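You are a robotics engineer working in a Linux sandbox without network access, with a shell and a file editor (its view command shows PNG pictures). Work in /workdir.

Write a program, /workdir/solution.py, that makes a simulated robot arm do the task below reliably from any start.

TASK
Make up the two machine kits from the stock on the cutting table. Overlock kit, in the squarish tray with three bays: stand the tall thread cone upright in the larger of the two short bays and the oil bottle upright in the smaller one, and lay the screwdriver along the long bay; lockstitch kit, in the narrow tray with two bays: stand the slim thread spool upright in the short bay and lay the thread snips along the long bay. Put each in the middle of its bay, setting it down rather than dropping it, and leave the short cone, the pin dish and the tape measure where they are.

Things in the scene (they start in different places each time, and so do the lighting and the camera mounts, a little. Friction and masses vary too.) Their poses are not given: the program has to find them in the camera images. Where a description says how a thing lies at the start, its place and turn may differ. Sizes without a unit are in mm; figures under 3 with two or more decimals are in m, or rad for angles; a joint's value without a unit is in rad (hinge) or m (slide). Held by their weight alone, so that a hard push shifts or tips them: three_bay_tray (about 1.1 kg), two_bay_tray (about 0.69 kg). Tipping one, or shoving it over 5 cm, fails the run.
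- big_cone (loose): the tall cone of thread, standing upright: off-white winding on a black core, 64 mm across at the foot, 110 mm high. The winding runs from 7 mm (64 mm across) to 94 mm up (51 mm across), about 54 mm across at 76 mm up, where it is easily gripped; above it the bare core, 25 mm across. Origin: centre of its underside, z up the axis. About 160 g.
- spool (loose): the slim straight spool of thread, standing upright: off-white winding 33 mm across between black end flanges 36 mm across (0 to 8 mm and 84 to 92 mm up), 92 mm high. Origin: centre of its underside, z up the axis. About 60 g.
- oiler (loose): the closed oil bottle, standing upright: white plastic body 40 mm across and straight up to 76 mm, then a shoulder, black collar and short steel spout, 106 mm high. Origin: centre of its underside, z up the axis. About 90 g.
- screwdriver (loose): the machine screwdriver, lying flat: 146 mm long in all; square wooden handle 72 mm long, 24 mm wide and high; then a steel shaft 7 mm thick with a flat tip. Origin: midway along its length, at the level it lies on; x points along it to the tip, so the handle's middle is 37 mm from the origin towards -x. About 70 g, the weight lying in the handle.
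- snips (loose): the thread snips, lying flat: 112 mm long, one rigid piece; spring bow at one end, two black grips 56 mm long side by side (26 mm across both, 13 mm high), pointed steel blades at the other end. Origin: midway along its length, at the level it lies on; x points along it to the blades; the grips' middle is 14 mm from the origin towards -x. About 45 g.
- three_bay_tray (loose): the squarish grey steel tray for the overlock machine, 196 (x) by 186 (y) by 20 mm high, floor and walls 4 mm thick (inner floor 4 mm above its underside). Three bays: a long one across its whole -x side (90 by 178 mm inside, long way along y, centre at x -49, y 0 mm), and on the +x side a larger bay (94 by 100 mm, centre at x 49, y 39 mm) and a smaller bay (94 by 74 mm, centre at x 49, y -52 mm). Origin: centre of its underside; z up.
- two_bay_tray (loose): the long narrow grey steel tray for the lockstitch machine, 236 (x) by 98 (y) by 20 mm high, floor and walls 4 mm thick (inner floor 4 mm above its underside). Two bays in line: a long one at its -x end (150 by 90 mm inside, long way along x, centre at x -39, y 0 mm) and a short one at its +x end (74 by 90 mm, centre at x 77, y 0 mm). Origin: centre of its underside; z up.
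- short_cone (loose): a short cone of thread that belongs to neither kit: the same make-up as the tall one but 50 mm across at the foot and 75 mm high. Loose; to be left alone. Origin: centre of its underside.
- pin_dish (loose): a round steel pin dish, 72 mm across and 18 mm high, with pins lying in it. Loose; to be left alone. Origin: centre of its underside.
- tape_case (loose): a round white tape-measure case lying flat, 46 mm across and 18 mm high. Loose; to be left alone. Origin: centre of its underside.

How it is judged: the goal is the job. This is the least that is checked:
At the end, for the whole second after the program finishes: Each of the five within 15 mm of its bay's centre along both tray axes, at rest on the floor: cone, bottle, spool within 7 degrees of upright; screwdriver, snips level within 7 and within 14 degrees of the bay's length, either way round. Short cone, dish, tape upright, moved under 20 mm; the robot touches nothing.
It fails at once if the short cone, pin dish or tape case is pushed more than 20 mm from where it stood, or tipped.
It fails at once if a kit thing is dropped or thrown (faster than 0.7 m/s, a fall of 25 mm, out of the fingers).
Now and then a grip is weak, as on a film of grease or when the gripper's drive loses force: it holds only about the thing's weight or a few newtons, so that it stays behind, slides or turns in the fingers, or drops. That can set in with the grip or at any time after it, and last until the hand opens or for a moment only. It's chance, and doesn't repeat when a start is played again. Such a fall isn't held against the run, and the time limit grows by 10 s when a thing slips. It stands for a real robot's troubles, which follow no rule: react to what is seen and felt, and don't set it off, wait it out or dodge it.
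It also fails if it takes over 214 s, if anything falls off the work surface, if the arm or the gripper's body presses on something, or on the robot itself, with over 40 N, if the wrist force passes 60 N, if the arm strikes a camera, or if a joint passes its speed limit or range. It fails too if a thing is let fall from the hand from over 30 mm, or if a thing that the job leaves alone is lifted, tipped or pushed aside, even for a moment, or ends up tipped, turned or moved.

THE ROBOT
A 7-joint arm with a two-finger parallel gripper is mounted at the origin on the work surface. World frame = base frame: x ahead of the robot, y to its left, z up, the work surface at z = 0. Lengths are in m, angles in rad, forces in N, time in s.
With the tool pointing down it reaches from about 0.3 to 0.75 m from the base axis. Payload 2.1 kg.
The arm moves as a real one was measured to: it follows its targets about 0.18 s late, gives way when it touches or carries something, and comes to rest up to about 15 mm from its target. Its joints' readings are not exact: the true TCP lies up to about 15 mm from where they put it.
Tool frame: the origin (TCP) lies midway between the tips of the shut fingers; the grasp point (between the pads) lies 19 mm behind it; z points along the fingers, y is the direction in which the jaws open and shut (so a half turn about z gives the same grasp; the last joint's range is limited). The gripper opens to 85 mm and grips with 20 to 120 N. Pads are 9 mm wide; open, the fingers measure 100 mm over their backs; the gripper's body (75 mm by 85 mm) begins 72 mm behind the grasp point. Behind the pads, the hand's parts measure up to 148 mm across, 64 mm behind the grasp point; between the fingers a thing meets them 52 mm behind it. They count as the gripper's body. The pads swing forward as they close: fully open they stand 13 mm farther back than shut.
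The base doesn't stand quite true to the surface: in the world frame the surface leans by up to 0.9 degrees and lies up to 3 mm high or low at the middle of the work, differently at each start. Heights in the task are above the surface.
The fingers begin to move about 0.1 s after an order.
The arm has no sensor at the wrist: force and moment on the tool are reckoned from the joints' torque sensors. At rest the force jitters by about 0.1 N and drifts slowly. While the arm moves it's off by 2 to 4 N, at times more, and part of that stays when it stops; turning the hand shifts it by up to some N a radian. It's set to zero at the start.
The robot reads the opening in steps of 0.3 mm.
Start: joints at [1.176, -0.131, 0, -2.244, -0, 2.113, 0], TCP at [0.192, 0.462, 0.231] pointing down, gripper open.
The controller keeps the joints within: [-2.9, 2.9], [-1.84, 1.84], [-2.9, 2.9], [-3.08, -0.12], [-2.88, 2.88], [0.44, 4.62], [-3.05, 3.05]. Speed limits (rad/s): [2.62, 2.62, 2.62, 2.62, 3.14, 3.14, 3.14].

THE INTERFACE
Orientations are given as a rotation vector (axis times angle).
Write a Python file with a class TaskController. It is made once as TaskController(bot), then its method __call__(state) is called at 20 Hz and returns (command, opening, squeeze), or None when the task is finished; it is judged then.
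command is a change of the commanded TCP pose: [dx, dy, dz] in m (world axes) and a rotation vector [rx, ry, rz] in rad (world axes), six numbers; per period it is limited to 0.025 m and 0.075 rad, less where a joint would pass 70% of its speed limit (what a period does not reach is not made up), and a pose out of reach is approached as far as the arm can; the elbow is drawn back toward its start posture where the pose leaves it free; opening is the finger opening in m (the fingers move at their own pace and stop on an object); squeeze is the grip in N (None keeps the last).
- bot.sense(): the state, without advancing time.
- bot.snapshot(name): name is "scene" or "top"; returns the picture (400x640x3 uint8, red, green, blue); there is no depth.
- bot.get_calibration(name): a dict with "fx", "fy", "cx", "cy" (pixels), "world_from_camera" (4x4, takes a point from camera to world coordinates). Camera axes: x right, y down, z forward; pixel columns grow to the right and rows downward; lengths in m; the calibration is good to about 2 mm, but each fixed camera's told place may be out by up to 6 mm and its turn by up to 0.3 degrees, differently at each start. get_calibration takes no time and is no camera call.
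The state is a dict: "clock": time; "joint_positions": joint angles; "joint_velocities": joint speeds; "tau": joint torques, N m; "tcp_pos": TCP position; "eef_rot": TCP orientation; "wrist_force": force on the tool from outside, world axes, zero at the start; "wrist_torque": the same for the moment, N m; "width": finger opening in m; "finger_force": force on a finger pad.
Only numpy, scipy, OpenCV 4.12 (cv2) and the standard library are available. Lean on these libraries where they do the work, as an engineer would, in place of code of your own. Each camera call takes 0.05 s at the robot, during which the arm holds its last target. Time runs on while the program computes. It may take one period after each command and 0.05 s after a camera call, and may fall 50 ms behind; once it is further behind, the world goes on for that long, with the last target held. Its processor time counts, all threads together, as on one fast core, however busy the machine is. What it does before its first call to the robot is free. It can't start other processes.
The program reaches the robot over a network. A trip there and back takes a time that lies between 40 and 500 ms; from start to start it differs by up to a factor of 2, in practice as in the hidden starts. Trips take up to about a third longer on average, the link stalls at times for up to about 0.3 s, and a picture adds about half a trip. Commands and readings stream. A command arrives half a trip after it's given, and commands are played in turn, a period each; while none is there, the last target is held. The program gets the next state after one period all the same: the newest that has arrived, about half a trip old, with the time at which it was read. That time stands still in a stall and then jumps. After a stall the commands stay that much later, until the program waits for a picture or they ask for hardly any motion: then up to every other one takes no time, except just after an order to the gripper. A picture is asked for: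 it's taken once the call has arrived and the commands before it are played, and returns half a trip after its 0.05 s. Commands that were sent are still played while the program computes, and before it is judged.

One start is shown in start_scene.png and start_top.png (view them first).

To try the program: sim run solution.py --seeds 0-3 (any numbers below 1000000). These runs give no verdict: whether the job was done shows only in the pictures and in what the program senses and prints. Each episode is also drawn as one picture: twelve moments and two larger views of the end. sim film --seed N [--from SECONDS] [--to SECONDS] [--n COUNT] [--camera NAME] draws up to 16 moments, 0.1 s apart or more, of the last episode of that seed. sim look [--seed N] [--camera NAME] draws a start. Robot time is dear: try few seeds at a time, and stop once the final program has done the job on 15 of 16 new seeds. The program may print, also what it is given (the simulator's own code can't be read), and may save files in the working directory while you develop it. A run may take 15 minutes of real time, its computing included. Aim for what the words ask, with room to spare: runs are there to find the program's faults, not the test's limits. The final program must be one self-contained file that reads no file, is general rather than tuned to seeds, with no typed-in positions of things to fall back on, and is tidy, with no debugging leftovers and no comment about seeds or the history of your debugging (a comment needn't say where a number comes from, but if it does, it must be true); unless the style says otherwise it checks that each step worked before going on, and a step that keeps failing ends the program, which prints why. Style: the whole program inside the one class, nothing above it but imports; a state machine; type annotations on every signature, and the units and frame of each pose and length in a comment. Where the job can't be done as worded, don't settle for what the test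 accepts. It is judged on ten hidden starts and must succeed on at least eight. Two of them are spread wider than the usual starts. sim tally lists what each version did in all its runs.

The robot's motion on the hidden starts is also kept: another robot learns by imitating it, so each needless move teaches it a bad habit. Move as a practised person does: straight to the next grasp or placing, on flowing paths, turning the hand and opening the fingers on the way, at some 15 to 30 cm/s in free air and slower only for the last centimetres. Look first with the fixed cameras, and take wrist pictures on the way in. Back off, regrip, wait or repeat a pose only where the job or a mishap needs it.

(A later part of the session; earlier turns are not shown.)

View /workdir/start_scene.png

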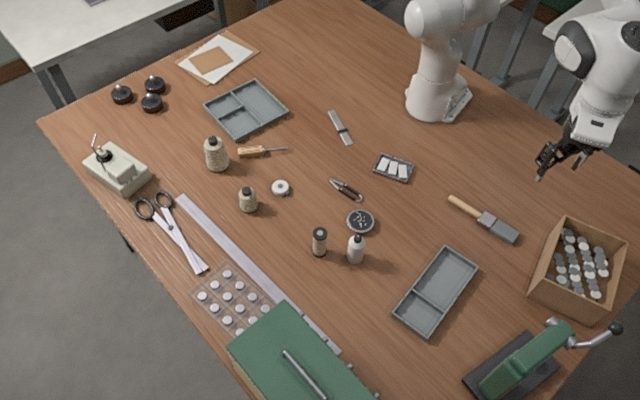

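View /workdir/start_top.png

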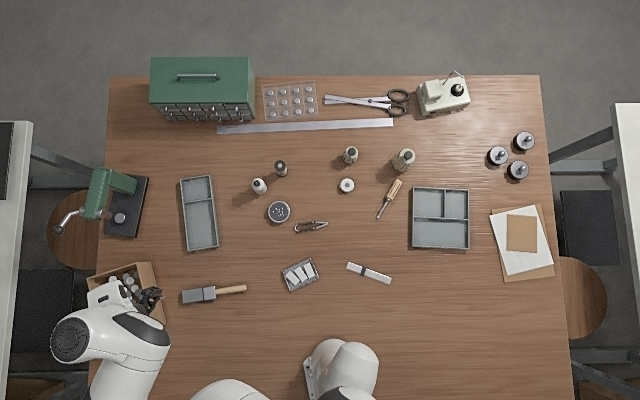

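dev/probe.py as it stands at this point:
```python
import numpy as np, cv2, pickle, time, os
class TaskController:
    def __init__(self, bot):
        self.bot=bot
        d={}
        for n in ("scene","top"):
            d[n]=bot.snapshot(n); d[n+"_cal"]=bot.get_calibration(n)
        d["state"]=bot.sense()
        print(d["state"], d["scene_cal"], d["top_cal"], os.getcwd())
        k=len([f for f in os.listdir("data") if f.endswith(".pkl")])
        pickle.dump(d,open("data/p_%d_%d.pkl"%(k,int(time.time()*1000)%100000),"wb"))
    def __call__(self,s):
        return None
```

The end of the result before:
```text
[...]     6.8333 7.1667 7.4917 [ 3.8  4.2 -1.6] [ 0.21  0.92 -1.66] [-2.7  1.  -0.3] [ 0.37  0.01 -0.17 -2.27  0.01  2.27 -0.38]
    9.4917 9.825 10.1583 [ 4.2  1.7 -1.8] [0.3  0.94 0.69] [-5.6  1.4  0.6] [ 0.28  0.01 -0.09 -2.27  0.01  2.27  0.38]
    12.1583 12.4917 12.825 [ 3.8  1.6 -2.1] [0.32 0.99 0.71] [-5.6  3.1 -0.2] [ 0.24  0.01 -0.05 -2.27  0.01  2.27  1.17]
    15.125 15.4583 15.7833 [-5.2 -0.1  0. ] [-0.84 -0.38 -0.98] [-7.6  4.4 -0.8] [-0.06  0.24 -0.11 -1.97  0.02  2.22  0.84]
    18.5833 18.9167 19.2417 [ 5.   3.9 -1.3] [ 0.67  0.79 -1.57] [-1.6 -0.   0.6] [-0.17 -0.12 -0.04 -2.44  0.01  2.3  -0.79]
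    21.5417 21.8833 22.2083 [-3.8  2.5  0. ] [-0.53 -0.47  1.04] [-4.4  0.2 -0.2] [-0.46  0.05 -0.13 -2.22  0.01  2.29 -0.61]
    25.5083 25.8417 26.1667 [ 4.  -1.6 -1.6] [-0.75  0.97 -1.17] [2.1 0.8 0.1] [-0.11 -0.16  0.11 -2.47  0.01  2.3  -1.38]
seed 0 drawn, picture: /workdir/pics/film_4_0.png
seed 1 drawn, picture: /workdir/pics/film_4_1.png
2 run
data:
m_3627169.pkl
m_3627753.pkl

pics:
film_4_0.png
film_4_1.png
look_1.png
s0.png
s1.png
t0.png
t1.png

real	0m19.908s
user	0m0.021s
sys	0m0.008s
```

```bash
cd /workdir; cat > dev/view_hand.py <<'E'
import cv2,pickle,glob,sys,numpy as np
def proj(c,P):
    T=np.linalg.inv(c["world_from_camera"]); q=P@T[:3,:3].T+T[:3,3]
    return np.stack([c["fx"]*q[...,0]/q[...,2]+c["cx"],c["fy"]*q[...,1]/q[...,2]+c["cy"]],-1)
d=pickle.load(open(sys.argv[1],'rb'))
for n in ("scene","top"):
    t=[]
    for s in d["shots"]:
        u=proj(d["cal"][n],s[n+"_s"]["tcp_pos"])
        c=proj(d["cal"][n],s[n+"_s"]["tcp_pos"]+[0,0,.05])
        K=4;h=60
        M=np.array([[K,0,-K*(c[0]-h)],[0,K,-K*(c[1]-h)]])
        a=cv2.warpAffine(s[n][...,::-1],M,(2*h*K,2*h*K),flags=cv2.INTER_CUBIC)
        cv2.circle(a,tuple((M@np.r_[u,1]).astype(int).tolist()),3,(0,255,0),-1)
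        t.append(a)
    cv2.imwrite("pics/h_%s.png"%n,np.vstack([np.hstack(t[i:i+3]) for i in (0,3,6)]))
E
python3 dev/view_hand.py data/m_3627169.pkl
```

View /workdir/pics/h_scene.png

View /workdir/pics/h_top.png

View /workdir/pics/film_4_0.png

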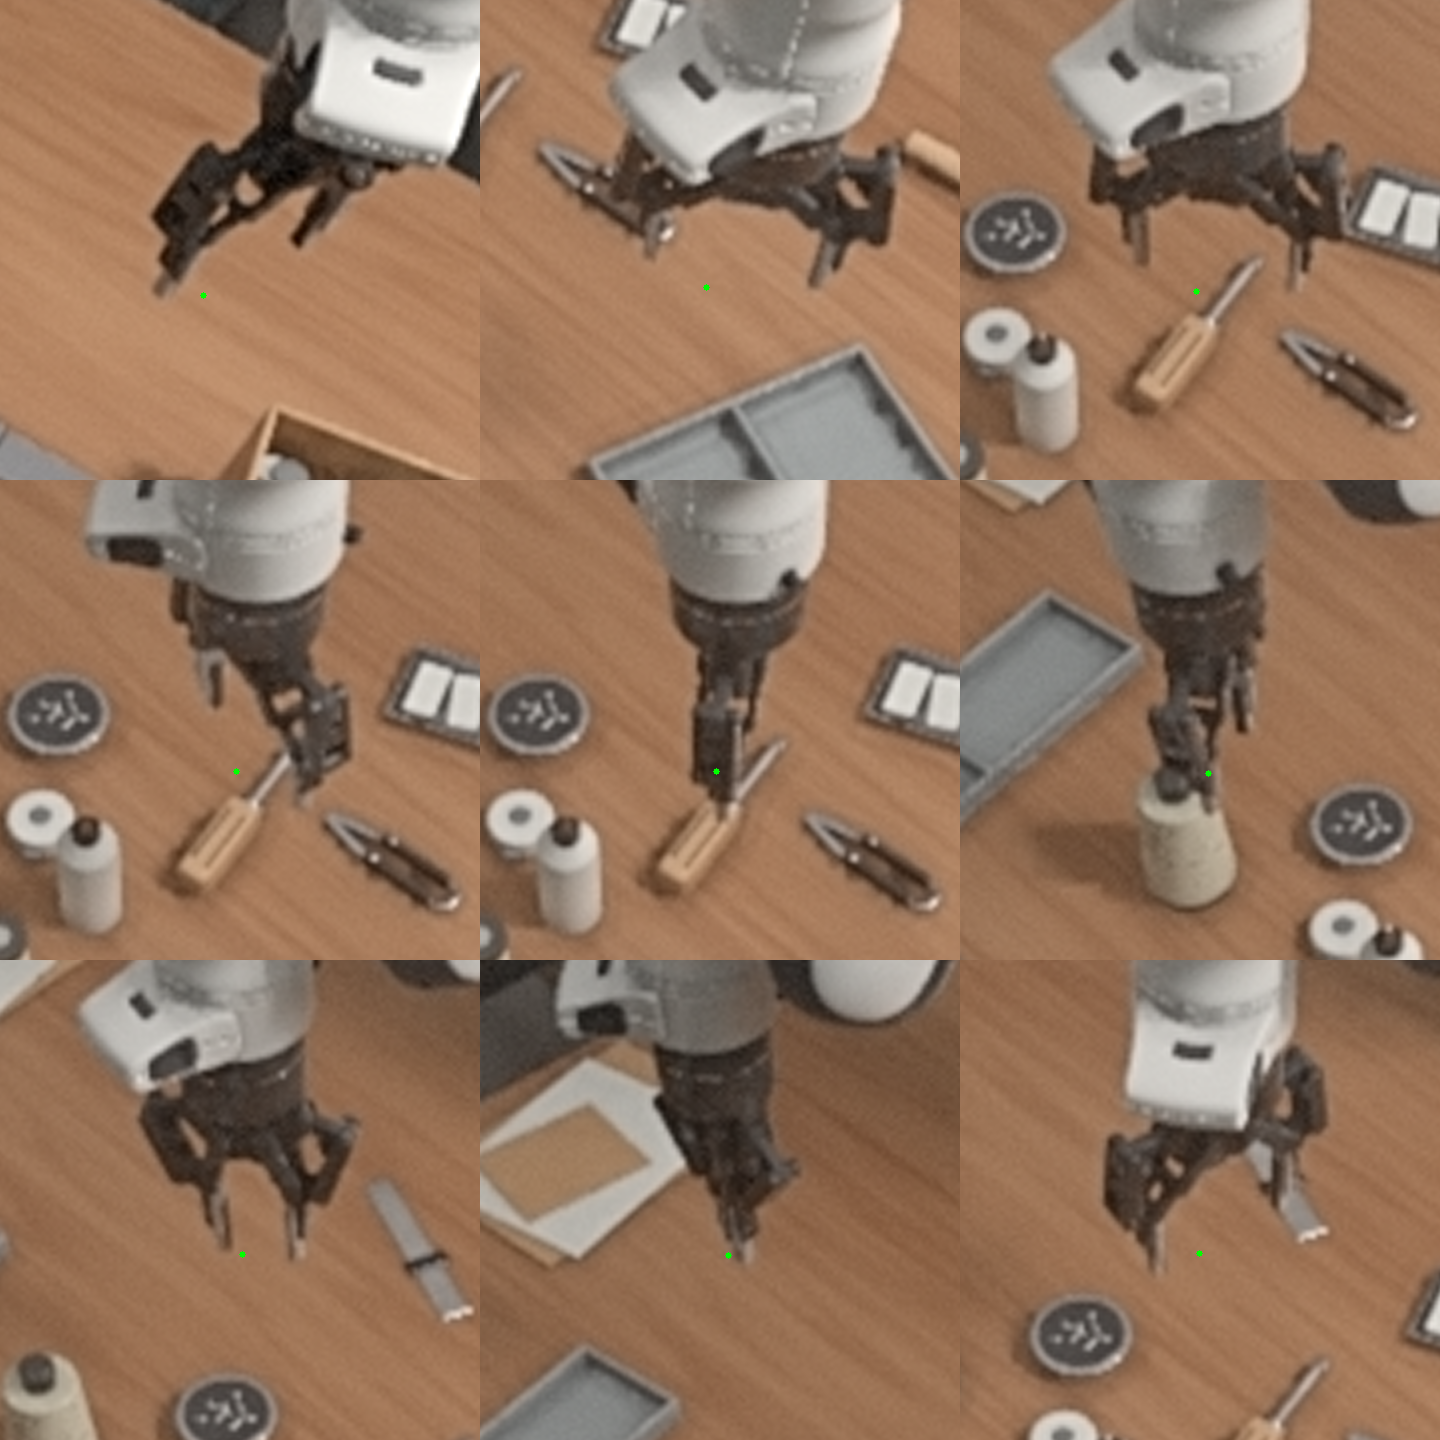

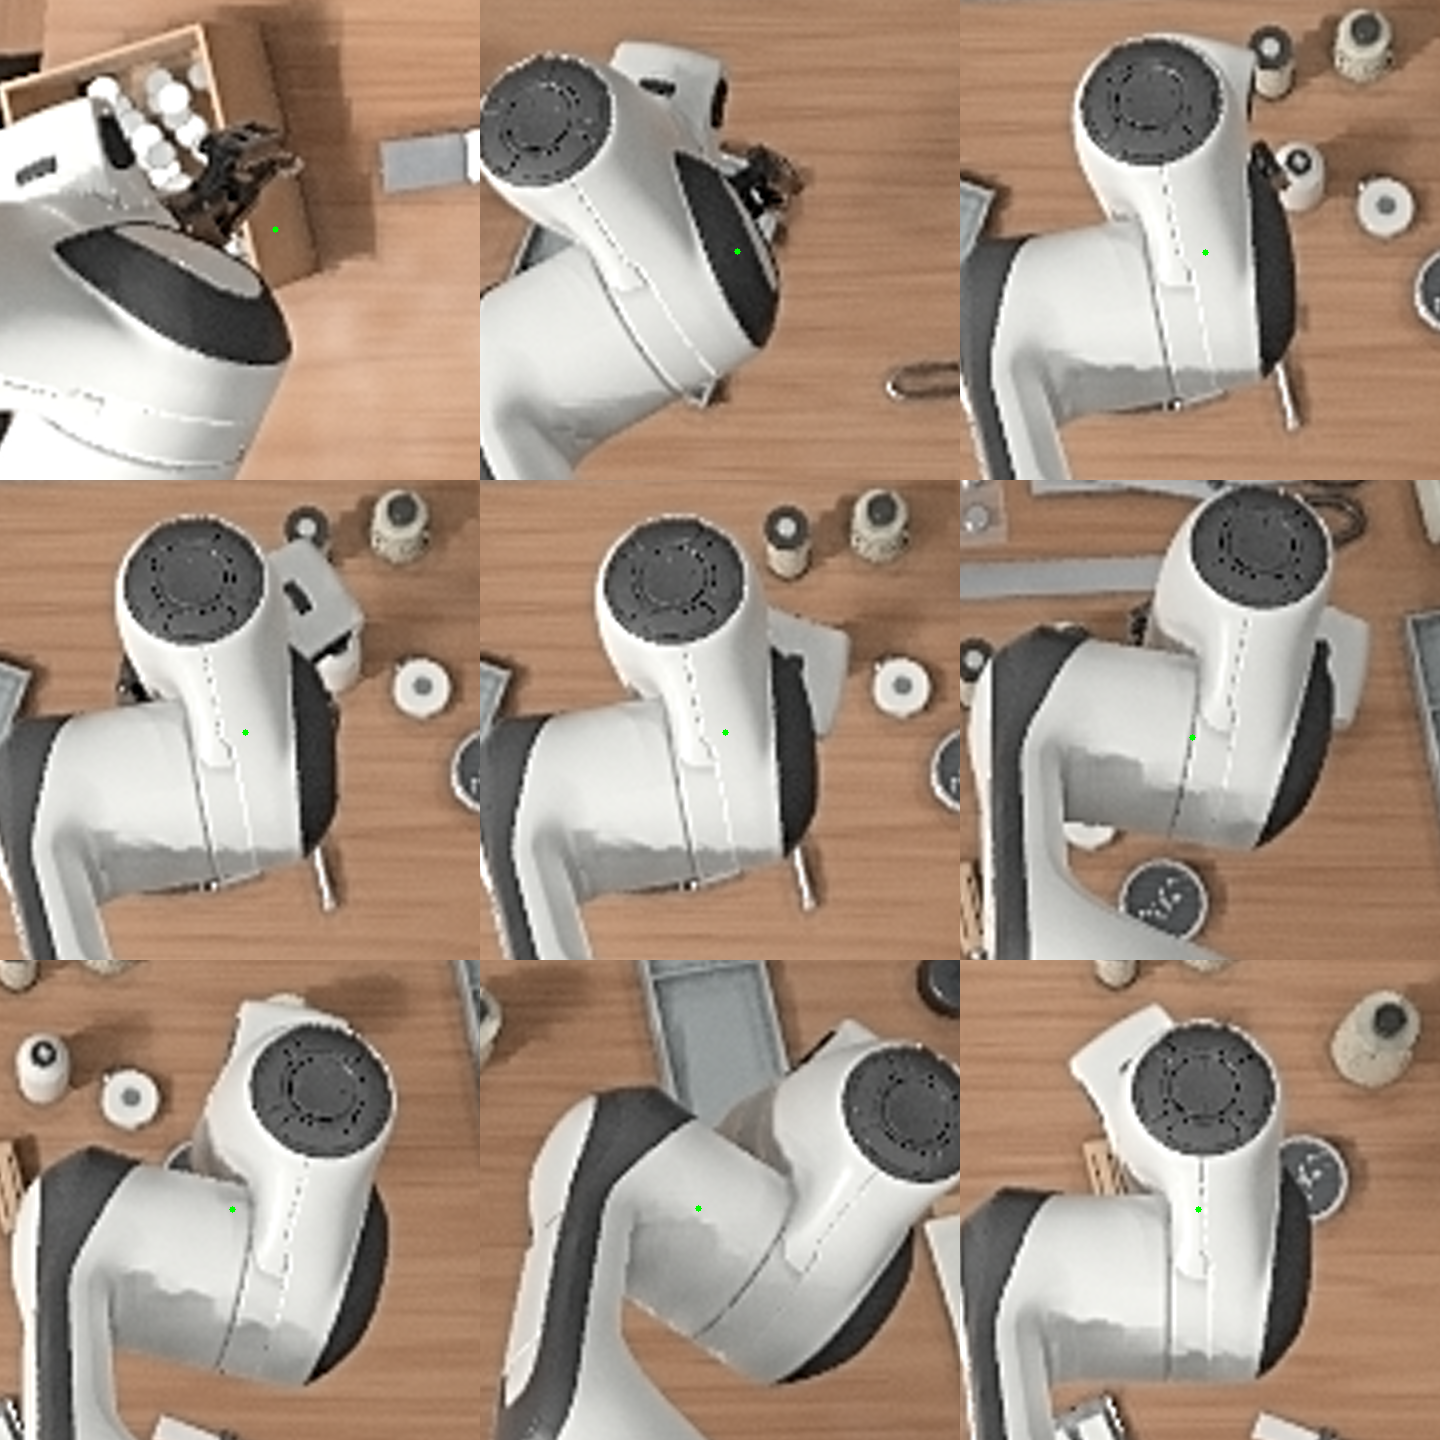

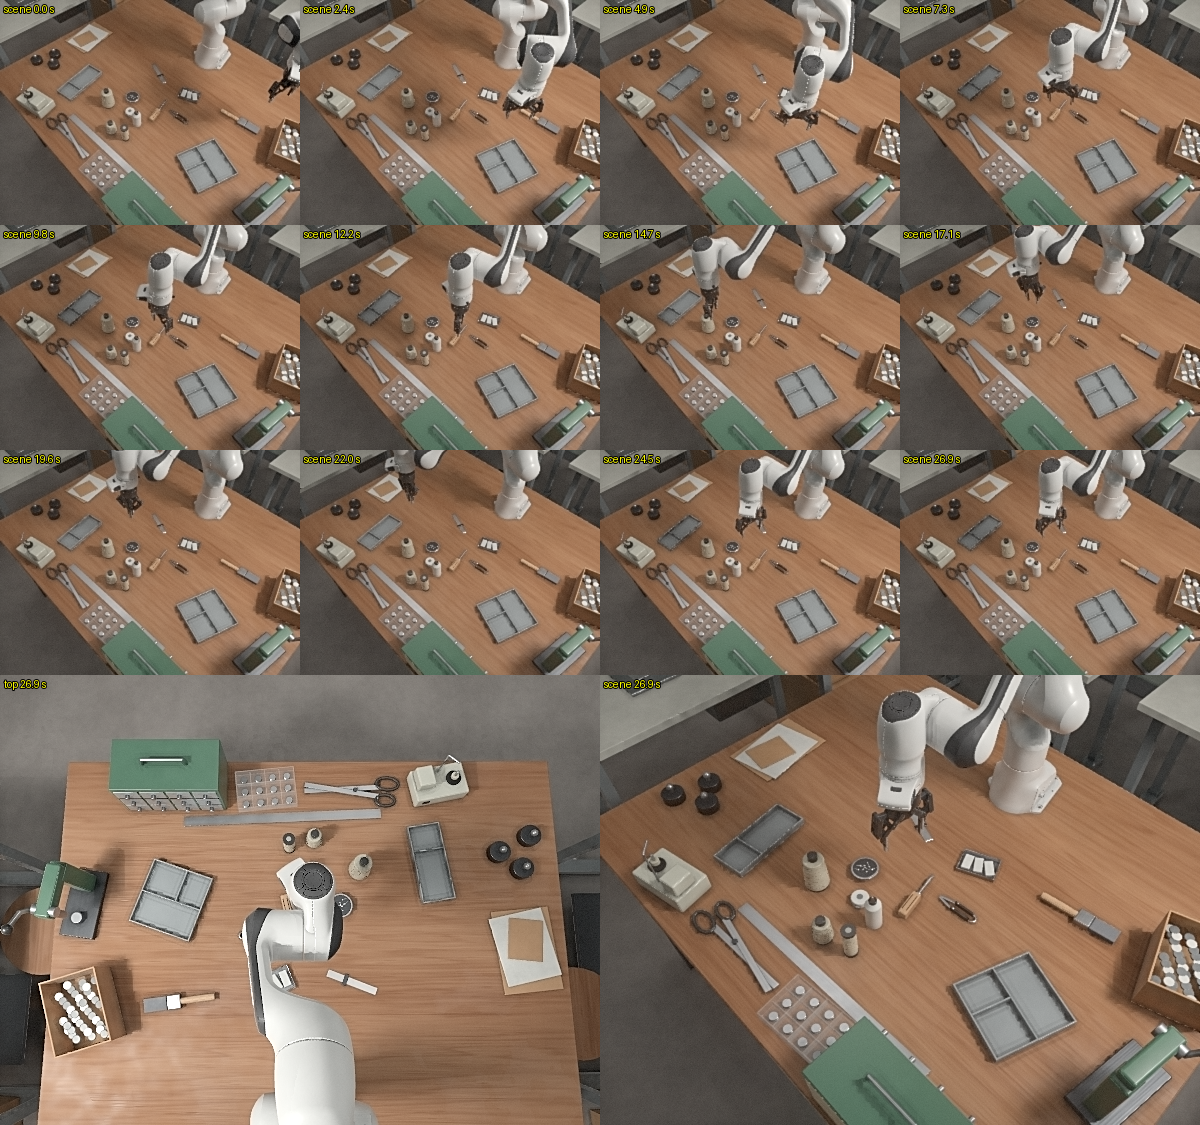

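```bash
cd /workdir; cat > dev/probe.py <<'E'
import numpy as np, pickle
class TaskController:
    def __init__(self, bot):
        d={}
        for n in ("scene","top"):
            d[n]=bot.snapshot(n); d[n+"_cal"]=bot.get_calibration(n)
        d["state"]=bot.sense()
        k=int(abs(d["top_cal"]["world_from_camera"][0,3])*1e8)%1000000
        print("id",k,d["state"]["clock"])
        pickle.dump(d,open("data/p_%d.pkl"%k,"wb"))
    def __call__(self,s):
        return None
E
sim run dev/probe.py --seeds 0-23 > data/probe.txt; python3 - <<'E'
import re,os,pickle,cv2,numpy as np
t=open('data/probe.txt').read()
for s,k,c in re.findall(r"seed (\d+): ran.*?id (\d+) ([\d.]+)",t,re.S):
    os.rename(f'data/p_{k}.pkl',f'data/s_{int(s):03d}.pkl'); print(s,k,c,end='; ')
ims=[pickle.load(open(f'data/s_{s:03d}.pkl','rb'))['top'][90:320,130:520,::-1] for s in range(24)]
cv2.imwrite('pics/all.png',np.vstack([np.hstack(ims[i:i+4]) for i in range(0,24,4)]))
ims=[pickle.load(open(f'data/s_{s:03d}.pkl','rb'))['scene'][50:370,140:530,::-1] for s in range(24)]
cv2.imwrite('pics/all2.png',np.vstack([np.hstack(ims[i:i+4]) for i in range(0,16,4)]))
E
python3 -c "import matplotlib" 
```

View /workdir/pics/all.png

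View /workdir/pics/all2.png

```text
0 610055 0.5083; 1 328042 0.5667; 2 525605 0.6083; 3 364808 0.5083; 4 122981 0.5417; 5 950039 0.825; 6 962983 0.525; 7 761176 0.625; 8 535321 0.6833; 9 157533 0.55; 10 828974 0.5667; 11 773286 0.5583; 12 423073 0.5167; 13 452871 0.85; 14 59871 0.4917; 15 224778 0.5; 16 70443 0.5667; 17 206783 0.8333; 18 279057 0.5; 19 40379 0.6167; 20 920226 0.7417; 21 706583 0.7583; 22 40010 0.65; 23 380157 0.525; 
Traceback (most recent call last):
  File "<string>", line 1, in <module>
    import matplotlib
ModuleNotFoundError: No module named 'matplotlib'
```

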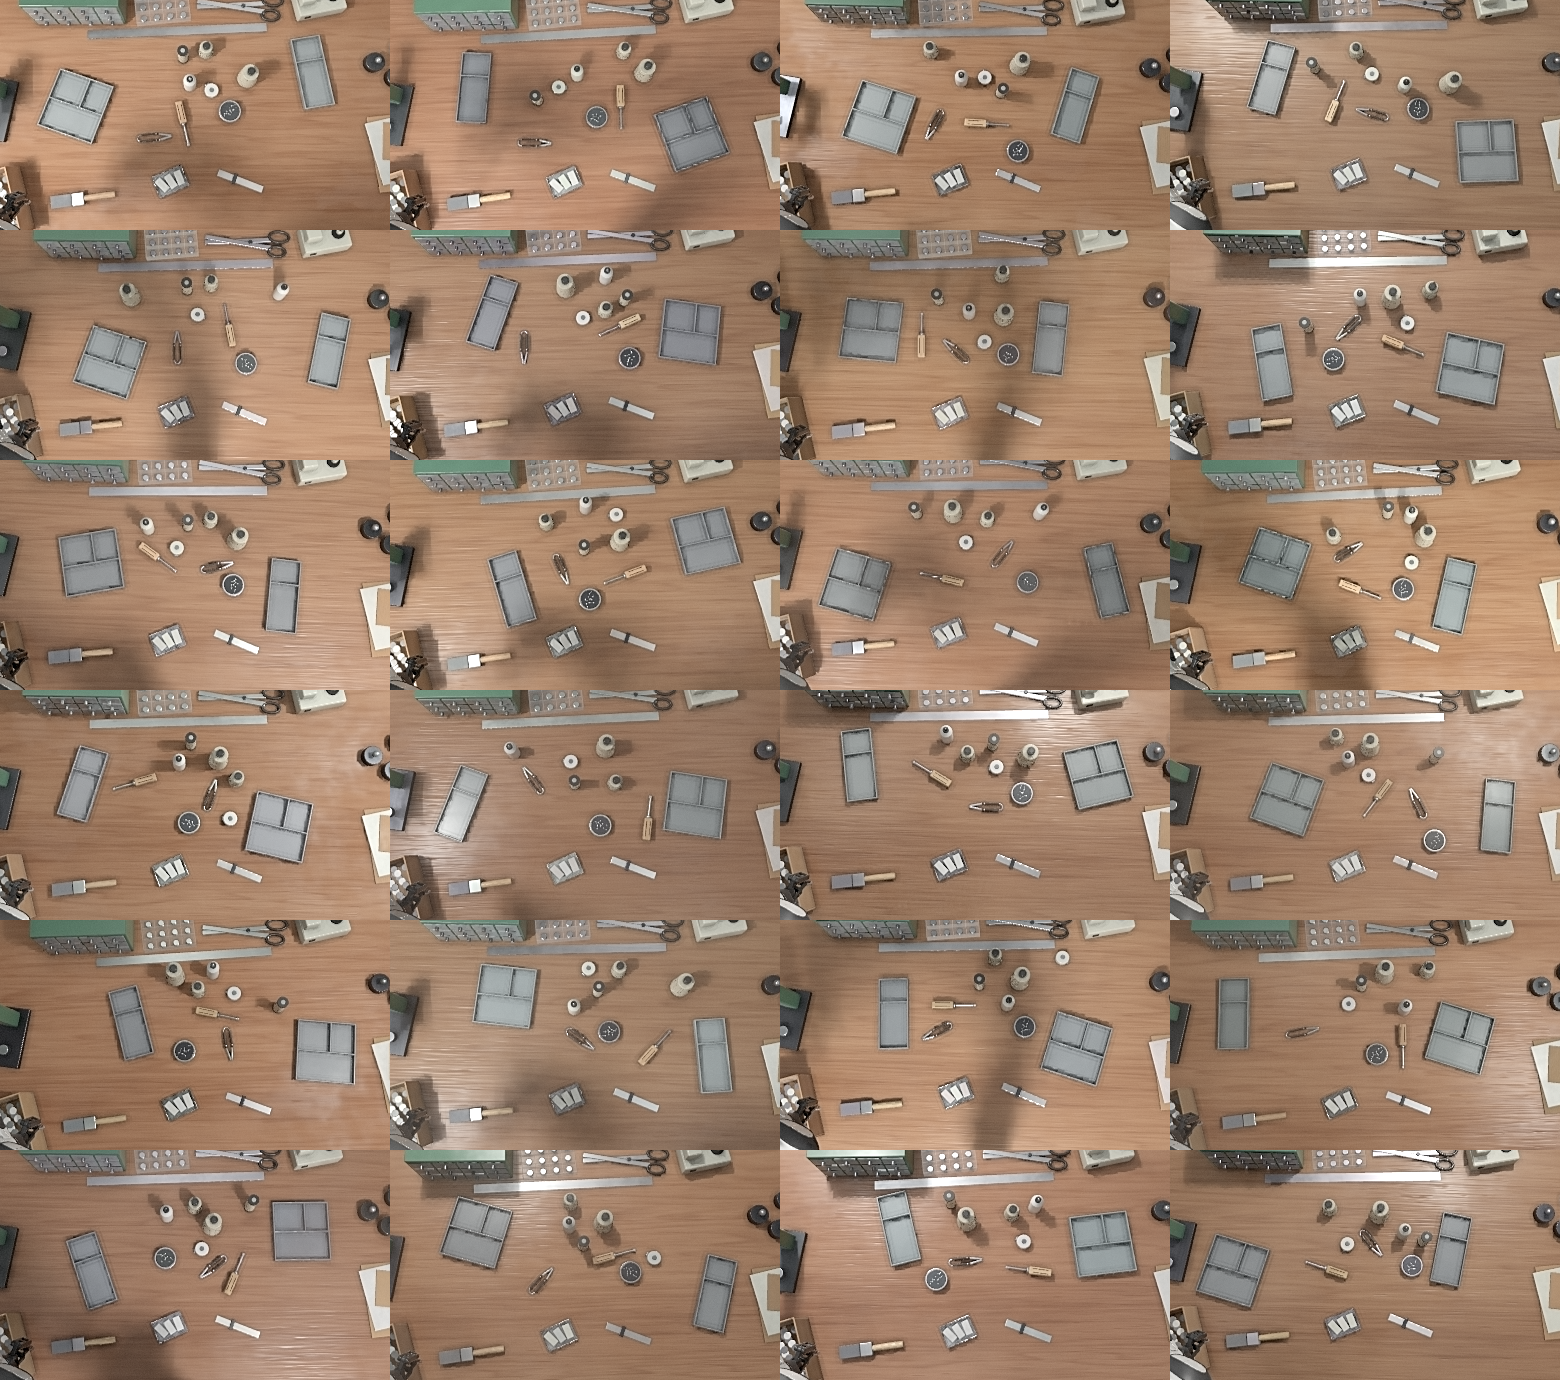

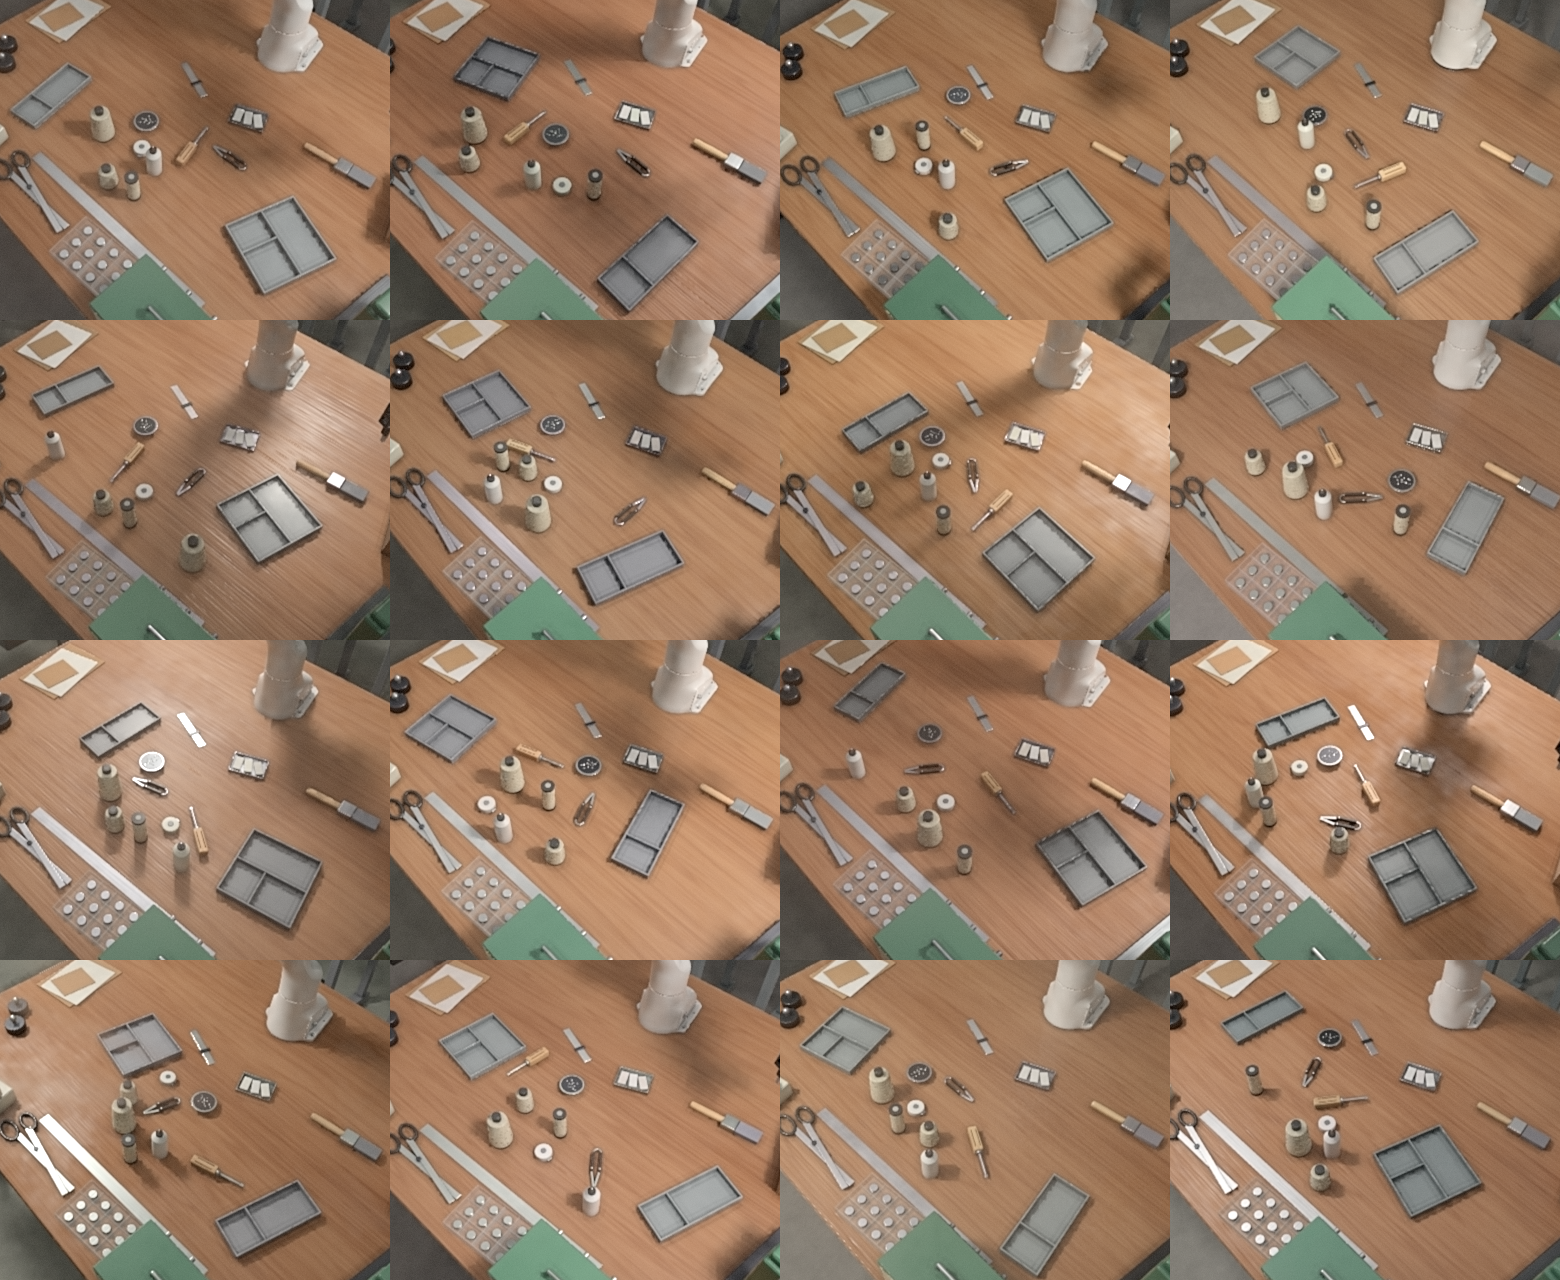

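```bash
cd /workdir; cat > dev/kin.py <<'E'
import numpy as np, pickle
from scipy.spatial.transform import Rotation as R
DH=[(0,.333,0),(0,0,-np.pi/2),(0,.316,np.pi/2),(.0825,0,np.pi/2),(-.0825,.384,-np.pi/2),(0,0,np.pi/2),(.088,0,np.pi/2)]
def fk(q):
    T=np.eye(4);out=[]
    for (a,d,al),t in zip(DH,q):
        ca,sa,c,s=np.cos(al),np.sin(al),np.cos(t),np.sin(t)
        T=T@np.array([[c,-s,0,a],[s*ca,c*ca,-sa,-d*sa],[s*sa,c*sa,ca,d*ca],[0,0,0,1]]);out.append(T)
    return out
def jac(q,p):
    F=fk(q); return np.array([np.r_[np.cross(T[:3,2],p-T[:3,3]),T[:3,2]] for T in F]).T
if __name__=="__main__":
    np.set_printoptions(precision=4,suppress=True,linewidth=200)
    d=pickle.load(open('data/m_3627169.pkl','rb'))
    for s in d['shots'][:4]:
        s=s['top_s'];T=fk(s['joint_positions'])[-1]
        print(T[:3,:3].T@(s['tcp_pos']-T[:3,3]),R.from_matrix(T[:3,:3].T@R.from_rotvec(s['eef_rot']).as_matrix()).as_rotvec())
    for i,(s,p,r,o) in enumerate(d['log'][:330]):
        if i%3: continue
        e=np.r_[p-s['tcp_pos'],(R.from_rotvec(r)*R.from_rotvec(s['eef_rot']).inv()).as_rotvec()]
        print(i,round(s['clock'],3),p,(e[:3]*1000).round(1),(s['joint_velocities']).round(2),s['wrist_force'].round(1),round(s['width'],4))
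E
python3 dev/kin.py
```

```text
[-0.     -0.      0.2984] [ 0. -0.  0.]
[-0.     -0.      0.2984] [ 0. -0.  0.]
[ 0.     -0.      0.2984] [0. 0. 0.]
[-0.     -0.      0.2984] [ 0. -0.  0.]
0 0.0 [0.1925 0.4619 0.2321] [ 0. -0. -0.] [-0. -0. -0. -0.  0.  0.  0.] [0. 0. 0.] 0.0855
3 0.658 [0.1938 0.4611 0.2318] [ 1.4 -0.7 -0.3] [ 0.  0. -0.  0. -0.  0. -0.] [-0.1 -0.2  0. ] 0.0855
6 0.8 [0.1992 0.4583 0.2306] [ 6.8 -3.6 -1.6] [ 0. -0.  0.  0. -0. -0.  0.] [-0.1 -0.1  0.1] 0.0851
9 0.95 [0.2103 0.4525 0.228 ] [17.8 -9.4 -4.2] [-0.  0. -0. -0.  0. -0. -0.] [-0.1 -0.3  0.1] 0.0851
12 1.1 [0.2276 0.4434 0.2239] [ 33.1 -17.7  -8.2] [-0.03 -0.   -0.03 -0.   -0.    0.    0.  ] [-0.7  0.2 -0.1] 0.0851
15 1.258 [0.251  0.431  0.2184] [ 48.6 -26.5 -13.7] [-0.08 -0.   -0.08 -0.01 -0.    0.   -0.  ] [-0.4  0.3  0.4] 0.0851
18 1.408 [0.2796 0.416  0.2117] [ 63.6 -33.7 -18.8] [-0.13  0.   -0.13 -0.04 -0.    0.   -0.  ] [-1.   2.1 -0.6] 0.0851
21 1.55 [0.312  0.399  0.2041] [ 77.5 -40.1 -22.9] [-0.18  0.03 -0.16 -0.04  0.    0.08  0.  ] [-1.3  1.  -0.2] 0.0851
24 1.708 [0.3462 0.3809 0.1961] [ 85.1 -43.9 -24.8] [-0.23  0.09 -0.2  -0.02 -0.01  0.11 -0.03] [-1.1  1.  -0.7] 0.0851
27 1.858 [0.3805 0.3629 0.188 ] [ 89.1 -45.7 -25.4] [-0.27  0.13 -0.22 -0.   -0.    0.14 -0.07] [ 0.3  0.6 -0.4] 0.0851
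30 2.008 [0.4128 0.3459 0.1805] [ 89.1 -43.1 -23.6] [-0.29  0.16 -0.21  0.   -0.    0.17 -0.08] [ 0.2  1.5 -1.2] 0.0851
33 2.158 [0.4414 0.3308 0.1737] [ 85.7 -36.5 -20.2] [-0.29  0.21 -0.19  0.07  0.    0.14 -0.08] [ 0.8  1.  -2.3] 0.0851
36 2.308 [0.4648 0.3185 0.1683] [ 77.  -28.8 -17.7] [-0.28  0.27 -0.15  0.19  0.    0.08 -0.06] [ 0.7  0.6 -0.3] 0.0851
39 2.458 [0.4822 0.3094 0.1642] [ 63.7 -20.3 -15.2] [-0.27  0.3  -0.1   0.25  0.    0.04 -0.04] [ 1.4 -0.1 -0.9] 0.0851
42 2.608 [0.4932 0.3036 0.1616] [ 48.3 -11.3 -11.8] [-0.24  0.29 -0.05  0.25  0.05  0.02 -0.03] [ 2.9 -0.9 -0.8] 0.0851
45 2.75 [0.4986 0.3007 0.1603] [34.2 -4.1 -8.1] [-0.21  0.24 -0.01  0.23  0.06 -0.   -0.02] [ 1.7 -1.4 -1. ] 0.0851
48 2.9 [0.5  0.3  0.16] [20.5  2.2 -4.4] [-0.14  0.17 -0.    0.17  0.04 -0.   -0.01] [ 2.5 -1.4 -0.7] 0.0851
51 3.058 [0.5  0.3  0.16] [10.2  6.8 -1.8] [-0.08  0.1   0.    0.1   0.01 -0.   -0.  ] [ 4.1 -0.5 -1.3] 0.0851
54 3.208 [0.5  0.3  0.16] [ 5.6  8.3 -0.9] [-0.07  0.03  0.06  0.04  0.   -0.    0.  ] [ 3.5 -1.5 -1.4] 0.0851
57 3.35 [0.5  0.3  0.16] [ 4.9  7.5 -0.9] [-0.06  0.    0.07  0.01 -0.    0.    0.  ] [ 3.3 -1.7 -0.8] 0.0851
60 3.508 [0.5  0.3  0.16] [ 5.1  6.4 -1. ] [-0.07  0.    0.07  0.    0.   -0.    0.  ] [ 2.9 -1.6 -0.9] 0.0851
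63 3.658 [0.5  0.3  0.16] [ 5.3  5.9 -1. ] [-0.07 -0.    0.07  0.   -0.    0.   -0.  ] [ 3.  -1.9 -1.1] 0.0851
66 3.8 [0.5    0.2999 0.16  ] [ 5.3  5.7 -0.9] [-0.06  0.    0.06  0.    0.    0.   -0.  ] [ 2.9 -1.9 -1.1] 0.0851
69 4.542 [0.5    0.2962 0.16  ] [ 5.5  1.4 -0.7] [-0.  0.  0. -0. -0.  0. -0.] [ 2.8 -1.7 -1. ] 0.0851
72 4.692 [0.5    0.2827 0.16  ] [  5.6 -12.2  -0.7] [-0.02  0.    0.02  0.   -0.   -0.    0.  ] [ 2.8 -1.7 -0.9] 0.0851
75 4.85 [0.5   0.258 0.16 ] [  5.2 -36.2  -0.6] [-0.06 -0.    0.03 -0.    0.    0.    0.  ] [ 2.6 -1.3 -1.1] 0.0851
78 4.992 [0.5    0.2247 0.16  ] [  2.5 -64.9  -0.6] [-0.11 -0.   -0.    0.   -0.   -0.   -0.09] [ 1.7  0.  -1.5] 0.0851
81 5.142 [0.5    0.1875 0.16  ] [ -3.4 -88.3   0.5] [-0.23 -0.03 -0.   -0.09  0.   -0.   -0.21] [ 2.2 -0.3 -1.2] 0.0851
84 5.292 [0.5    0.1523 0.16  ] [ -6.9 -97.3   3.1] [-0.27 -0.16 -0.08 -0.25  0.    0.04 -0.33] [ 2.7  0.2 -0.7] 0.0851
87 5.45 [0.5    0.1244 0.16  ] [ -9.2 -87.4   3.5] [-0.3  -0.25 -0.14 -0.31  0.    0.06 -0.41] [ 2.7 -0.9 -0.5] 0.0851
90 5.6 [0.5    0.1071 0.16  ] [ -9.6 -66.6   2.3] [-0.3  -0.24 -0.14 -0.29 -0.02  0.06 -0.41] [ 2.2 -0.2 -0.8] 0.0851
93 5.742 [0.5    0.1005 0.16  ] [ -8.6 -41.4   1.3] [-0.26 -0.19 -0.1  -0.22 -0.03  0.05 -0.34] [ 3.7 -1.5 -0.2] 0.0851
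96 5.9 [0.5  0.1  0.16] [ -6.7 -17.1   0.9] [-0.18 -0.11 -0.02 -0.14 -0.02  0.03 -0.21] [ 3.1 -1.5 -0.8] 0.0851
99 6.05 [0.5  0.1  0.16] [-5.1 -5.8  1. ] [-0.08 -0.05  0.   -0.06 -0.    0.02 -0.09] [ 2.9 -0.6 -1.1] 0.0851
102 6.192 [0.5  0.1  0.16] [-4.3 -2.8  1.2] [-0.03 -0.01  0.03 -0.02  0.    0.01 -0.02] [ 3.5 -0.1 -1.6] 0.0851
105 6.342 [0.5  0.1  0.16] [-3.9 -3.4  1.5] [-0.05  0.    0.07 -0.   -0.    0.    0.  ] [ 3.8  0.  -1.7] 0.0851
108 6.5 [0.5  0.1  0.16] [-3.7 -4.3  1.6] [-0.06 -0.    0.07 -0.   -0.   -0.    0.  ] [ 3.7 -0.4 -1.2] 0.0851
111 6.65 [0.5  0.1  0.16] [-3.7 -4.4  1.6] [-0.07  0.    0.06 -0.    0.   -0.   -0.  ] [ 3.6 -0.6 -1.4] 0.0851
114 7.375 [0.5  0.1  0.16] [-3.8 -4.2  1.7] [-0. -0.  0. -0. -0.  0.  0.] [ 3.6 -0.3 -1.4] 0.0851
117 7.533 [0.5  0.1  0.16] [-3.8 -4.2  1.6] [-0.01  0.    0.01  0.    0.   -0.   -0.  ] [ 3.4 -0.3 -1.3] 0.0851
120 7.675 [0.5  0.1  0.16] [-3.8 -4.1  1.6] [-0.04  0.    0.04 -0.    0.    0.    0.  ] [ 3.5 -0.1 -1.3] 0.0851
123 7.833 [0.5  0.1  0.16] [-4.1 -2.6  1.7] [-0.06 -0.    0.04 -0.   -0.   -0.    0.32] [ 3.6  0.1 -1. ] 0.0851
126 7.983 [0.5  0.1  0.16] [-4.4 -1.2  1.7] [-0.06 -0.    0.05 -0.   -0.    0.    0.79] [ 3.8 -1.  -0.8] 0.0851
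129 8.133 [0.5  0.1  0.16] [-4.5 -0.9  1.7] [-0.05  0.    0.05  0.   -0.   -0.    1.09] [ 4.5 -1.3 -0.8] 0.0851
132 8.283 [0.5  0.1  0.16] [-4.4 -1.1  1.7] [-0.05 -0.    0.05 -0.    0.   -0.    1.13] [ 3.7 -3.   0.1] 0.0851
135 8.433 [0.5  0.1  0.16] [-4.3 -1.4  1.7] [-0.04  0.    0.05 -0.   -0.    0.    0.9 ] [ 3.6 -4.8  0.2] 0.0851
138 8.575 [0.5  0.1  0.16] [-4.3 -1.6  1.8] [-0.04  0.    0.04  0.    0.    0.    0.54] [ 4.5 -4.9 -0.4] 0.0851
141 8.733 [0.5  0.1  0.16] [-4.2 -1.8  1.8] [-0.04 -0.    0.04  0.   -0.    0.    0.19] [ 4.7 -5.4 -0.5] 0.0851
144 8.875 [0.5  0.1  0.16] [-4.2 -1.8  1.8] [-0.04  0.    0.04 -0.    0.    0.    0.06] [ 4.6 -5.4 -0.7] 0.0851
147 9.025 [0.5  0.1  0.16] [-4.2 -1.8  1.8] [-0.03 -0.    0.03  0.    0.    0.    0.02] [ 4.3 -5.8 -0.5] 0.0851
150 9.183 [0.5  0.1  0.16] [-4.2 -1.8  1.8] [-0.03  0.    0.03 -0.    0.    0.    0.  ] [ 4.2 -5.8 -0.5] 0.0851
153 9.908 [0.5  0.1  0.16] [-4.2 -1.8  1.8] [-0.  0.  0. -0.  0.  0. -0.] [ 4.2 -6.  -0.4] 0.0851
156 10.067 [0.5  0.1  0.16] [-4.2 -1.8  1.8] [-0.  0.  0. -0.  0.  0. -0.] [ 4.3 -6.1 -0.4] 0.0851
159 10.208 [0.5  0.1  0.16] [-4.2 -1.8  1.8] [-0.01 -0.    0.02 -0.    0.    0.    0.04] [ 4.3 -6.  -0.6] 0.0851
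162 10.367 [0.5  0.1  0.16] [-4.2 -1.7  1.8] [-0.02  0.    0.02 -0.   -0.    0.    0.31] [ 4.1 -6.4 -0. ] 0.0851
165 10.508 [0.5  0.1  0.16] [-4.3 -1.4  1.8] [-0.03  0.    0.02  0.   -0.    0.    0.68] [ 4.3 -5.4 -0.5] 0.0851
168 10.658 [0.5  0.1  0.16] [-4.3 -1.1  1.8] [-0.03 -0.    0.02 -0.    0.    0.    1.02] [ 5.2 -7.6 -0.3] 0.0851
171 10.808 [0.5  0.1  0.16] [-4.2 -1.   1.9] [-0.02  0.    0.03 -0.    0.   -0.    1.15] [ 3.8 -7.8  0.5] 0.0851
174 10.967 [0.5  0.1  0.16] [-4.1 -1.1  2. ] [-0.02  0.    0.03 -0.   -0.    0.    1.  ] [ 4.  -8.4 -1.1] 0.0851
177 11.117 [0.5  0.1  0.16] [-4.  -1.4  2. ] [-0.02  0.    0.02 -0.   -0.   -0.    0.65] [  2.4 -10.2  -1.9] 0.0851
180 11.267 [0.5  0.1  0.16] [-3.9 -1.7  2.1] [-0.02 -0.    0.02 -0.    0.    0.    0.28] [  1.6 -10.6  -2. ] 0.0851
183 11.408 [0.5  0.1  0.16] [-3.8 -1.7  2.1] [-0.02 -0.    0.02 -0.   -0.    0.    0.09] [  1.4 -10.7  -2.1] 0.0851
186 11.567 [0.5  0.1  0.16] [-3.8 -1.7  2.1] [-0.02  0.    0.01 -0.   -0.   -0.    0.02] [  1.5 -10.4  -2.3] 0.0851
189 11.717 [0.5  0.1  0.16] [-3.8 -1.6  2.1] [-0.01 -0.    0.01 -0.    0.    0.    0.01] [  1.5 -10.5  -2.2] 0.0851
192 11.867 [0.5    0.0999 0.16  ] [-3.8 -1.7  2.1] [-0.01  0.    0.01  0.    0.    0.    0.  ] [  1.5 -10.6  -2.1] 0.0851
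195 12.6 [0.5019 0.0962 0.16  ] [-1.9 -5.5  2.1] [-0.  0.  0.  0. -0.  0.  0.] [  1.8 -10.5  -2.2] 0.0851
198 12.758 [0.5087 0.0827 0.16  ] [  4.8 -19.    2.1] [-0.01 -0.    0.    0.    0.    0.   -0.  ] [  1.7 -10.4  -2.3] 0.0803
201 12.9 [0.521 0.058 0.16 ] [ 16.9 -42.5   2.1] [-0.04  0.   -0.    0.   -0.   -0.   -0.  ] [  1.6 -10.   -2.1] 0.0605
204 13.05 [0.5376 0.0247 0.16  ] [ 32.1 -69.9   2. ] [-0.13  0.   -0.   -0.    0.    0.02  0.  ] [ 2.4 -9.6 -1.6] 0.0599
207 13.208 [ 0.5562 -0.0125  0.16  ] [ 46.6 -90.    1.6] [-0.19  0.   -0.11  0.02 -0.    0.02 -0.24] [ 2.  -9.2 -1.4] 0.0599
210 13.35 [ 0.5738 -0.0477  0.16  ] [ 55.4 -97.8  -0.9] [-0.27  0.1  -0.18  0.18 -0.    0.   -0.41] [ 0.2 -9.5 -0.4] 0.0599
213 13.508 [ 0.5878 -0.0756  0.16  ] [ 51.7 -86.2  -3.7] [-0.3   0.27 -0.18  0.35 -0.   -0.   -0.48] [ 0.8 -8.7  0. ] 0.0599
216 13.65 [ 0.5965 -0.0929  0.16  ] [ 42.8 -66.4  -3.7] [-0.3   0.35 -0.13  0.44  0.   -0.07 -0.44] [  1.8 -11.7  -1.9] 0.0599
219 13.808 [ 0.5997 -0.0995  0.16  ] [ 29.5 -36.4  -2.4] [-0.26  0.34 -0.06  0.44 -0.   -0.11 -0.33] [  2.7 -10.1  -0.2] 0.0599
222 13.958 [ 0.6  -0.1   0.16] [ 17.7 -12.9  -1.1] [-0.19  0.25 -0.    0.33  0.02 -0.1  -0.21] [ 0.2 -9.6  0.2] 0.0599
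225 14.1 [ 0.6  -0.1   0.16] [10.5 -0.9 -0.1] [-0.08  0.14  0.    0.19  0.01 -0.06 -0.09] [ 1.4 -9.5 -0.1] 0.0599
228 14.258 [ 0.6  -0.1   0.16] [6.9 3.  0.4] [-0.02  0.04  0.01  0.06  0.   -0.03 -0.01] [ 1.  -9.4 -0.2] 0.0599
231 14.408 [ 0.6  -0.1   0.16] [5.9 2.  0.1] [-0.03 -0.    0.04  0.01 -0.   -0.01 -0.  ] [  1.2 -10.2  -0.2] 0.0599
234 14.558 [ 0.6  -0.1   0.16] [ 5.5  0.8 -0.2] [-0.04  0.    0.05  0.    0.   -0.   -0.  ] [  1.1 -10.9  -0.3] 0.0599
237 14.708 [ 0.6  -0.1   0.16] [ 5.4  0.6 -0.1] [-0.05  0.    0.04  0.    0.   -0.    0.  ] [  1.2 -10.9  -0.6] 0.0599
240 15.442 [ 0.5994 -0.1     0.16  ] [4.7 0.1 0. ] [-0. -0.  0. -0. -0.  0. -0.] [  1.1 -11.2  -0.5] 0.0599
243 15.592 [ 0.596 -0.1    0.16 ] [1.2 0.1 0. ] [-0.  0.  0. -0.  0. -0.  0.] [  1.1 -11.3  -0.4] 0.0599
246 15.733 [ 0.5882 -0.1     0.16  ] [-6.6 -0.1  0.1] [-0.03 -0.    0.03 -0.    0.   -0.   -0.03] [  1.7 -11.2  -0.6] 0.0415
249 15.892 [ 0.5755 -0.1     0.16  ] [-19.2  -0.6   0.2] [-0.05  0.    0.05  0.    0.   -0.01 -0.23] [  1.2 -10.7  -0.6] 0.0401
252 16.033 [ 0.5587 -0.1     0.16  ] [-35.7  -0.6   0.4] [-0.08 -0.    0.07 -0.    0.   -0.01 -0.5 ] [  2.4 -10.1  -0.4] 0.0401
255 16.183 [ 0.539 -0.1    0.16 ] [-51.9  -0.2   2.2] [-0.1  -0.08  0.09 -0.14  0.   -0.   -0.83] [ 4.5 -9.8 -0.8] 0.0401
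258 16.342 [ 0.518 -0.1    0.16 ] [-60.   -0.6   4.1] [-0.12 -0.23  0.09 -0.31  0.    0.01 -1.15] [ 3.9 -9.5  0.4] 0.0401
261 16.483 [ 0.4976 -0.1     0.16  ] [-64.2  -1.1   3.6] [-0.12 -0.33  0.08 -0.42 -0.01  0.08 -1.36] [ 6.6 -7.3 -1.6] 0.0401
264 16.642 [ 0.4797 -0.1     0.16  ] [-61.4  -1.2   2.3] [-0.09 -0.38  0.05 -0.48 -0.02  0.1  -1.47] [ 4.7 -5.1 -1.4] 0.0401
267 16.792 [ 0.4655 -0.1     0.16  ] [-54.6  -1.3   1.7] [-0.06 -0.38  0.01 -0.48 -0.01  0.1  -1.46] [ 5.8 -5.4 -2.8] 0.0401
270 16.942 [ 0.4561 -0.1     0.16  ] [-44.   -1.8   1.4] [-0.04 -0.35  0.   -0.43 -0.01  0.08 -1.31] [ 5.7 -5.3 -1.8] 0.0401
273 17.092 [ 0.4513 -0.1     0.16  ] [-31.4  -2.8   1.3] [-0.03 -0.29  0.   -0.35 -0.01  0.06 -1.05] [ 4.8 -2.3  0.9] 0.0401
276 17.242 [ 0.45 -0.1   0.16] [-19.4  -4.    1.2] [-0.01 -0.21  0.   -0.25 -0.01  0.04 -0.73] [ 3.6 -2.7 -0.9] 0.0401
279 17.392 [ 0.45 -0.1   0.16] [-10.9  -5.    1. ] [-0.01 -0.13 -0.   -0.15 -0.    0.03 -0.41] [ 4.3 -3.4 -1.1] 0.0401
282 17.542 [ 0.45 -0.1   0.16] [-6.7 -5.4  1. ] [-0.01 -0.05  0.   -0.06 -0.    0.02 -0.17] [ 3.  -4.1 -1.9] 0.0401
285 17.692 [ 0.45 -0.1   0.16] [-5.5 -5.3  1.1] [-0.   -0.01 -0.   -0.01  0.    0.01 -0.06] [ 2.5 -3.5 -2.7] 0.0401
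288 17.833 [ 0.45 -0.1   0.16] [-5.3 -5.1  1.3] [-0.   -0.   -0.   -0.   -0.    0.   -0.02] [ 2.2 -2.9 -2.5] 0.0401
291 17.983 [ 0.45 -0.1   0.16] [-5.2 -4.8  1.3] [-0.   -0.    0.   -0.    0.   -0.   -0.01] [ 2.4 -2.9 -2.4] 0.0401
294 18.133 [ 0.45   -0.1001  0.16  ] [-5.2 -4.6  1.3] [-0.    0.    0.    0.    0.   -0.   -0.01] [ 2.6 -2.6 -2.2] 0.0401
297 18.867 [ 0.45   -0.1038  0.16  ] [-5.1 -7.8  1.3] [ 0.  0.  0.  0. -0. -0.  0.] [ 2.6 -2.9 -2.1] 0.0401
300 19.025 [ 0.45   -0.1173  0.16  ] [ -5.1 -21.2   1.3] [-0.  0. -0. -0.  0. -0.  0.] [ 2.7 -2.9 -2.3] 0.0353
303 19.175 [ 0.45  -0.142  0.16 ] [ -4.9 -44.6   1.3] [-0.05  0.   -0.    0.   -0.    0.01  0.  ] [ 2.4 -1.4 -2.2] 0.0128
306 19.317 [ 0.45   -0.1753  0.16  ] [ -3.9 -71.5   1.2] [-0.15 -0.   -0.01  0.   -0.    0.02 -0.  ] [ 2.1 -0.6 -2.2] 0.0
309 19.475 [ 0.45   -0.2125  0.16  ] [ -0.6 -90.7   0.9] [-0.21  0.   -0.13  0.   -0.    0.03  0.03] [ 3.6  0.4 -0.9] 0.0
312 19.617 [ 0.45   -0.2477  0.16  ] [  4.4 -99.6  -0.3] [-0.27  0.05 -0.19  0.09  0.   -0.    0.14] [ 4.5  0.7 -0.1] 0.0
315 19.767 [ 0.45   -0.2756  0.16  ] [  7.3 -92.6  -2.9] [-0.28  0.18 -0.2   0.24  0.    0.    0.22] [ 3.5 -1.  -0.2] 0.0
318 19.925 [ 0.45   -0.2929  0.16  ] [  7.8 -70.5  -3.9] [-0.26  0.29 -0.17  0.32  0.   -0.    0.24] [ 4.1 -2.5  0.4] 0.0
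321 20.067 [ 0.45   -0.2995  0.16  ] [  7.4 -45.   -3.1] [-0.22  0.29 -0.11  0.32 -0.   -0.    0.22] [ 4.7 -1.8  0.1] 0.0
324 20.225 [ 0.45 -0.3   0.16] [  6.8 -19.1  -1.3] [-0.15  0.22 -0.04  0.25  0.   -0.04  0.16] [ 3.8 -4.  -0.9] 0.0
327 20.367 [ 0.45 -0.3   0.16] [ 5.9 -6.6 -0.1] [-0.07  0.12 -0.    0.14  0.   -0.03  0.09] [ 3.9 -5.5 -0.4] 0.0
```

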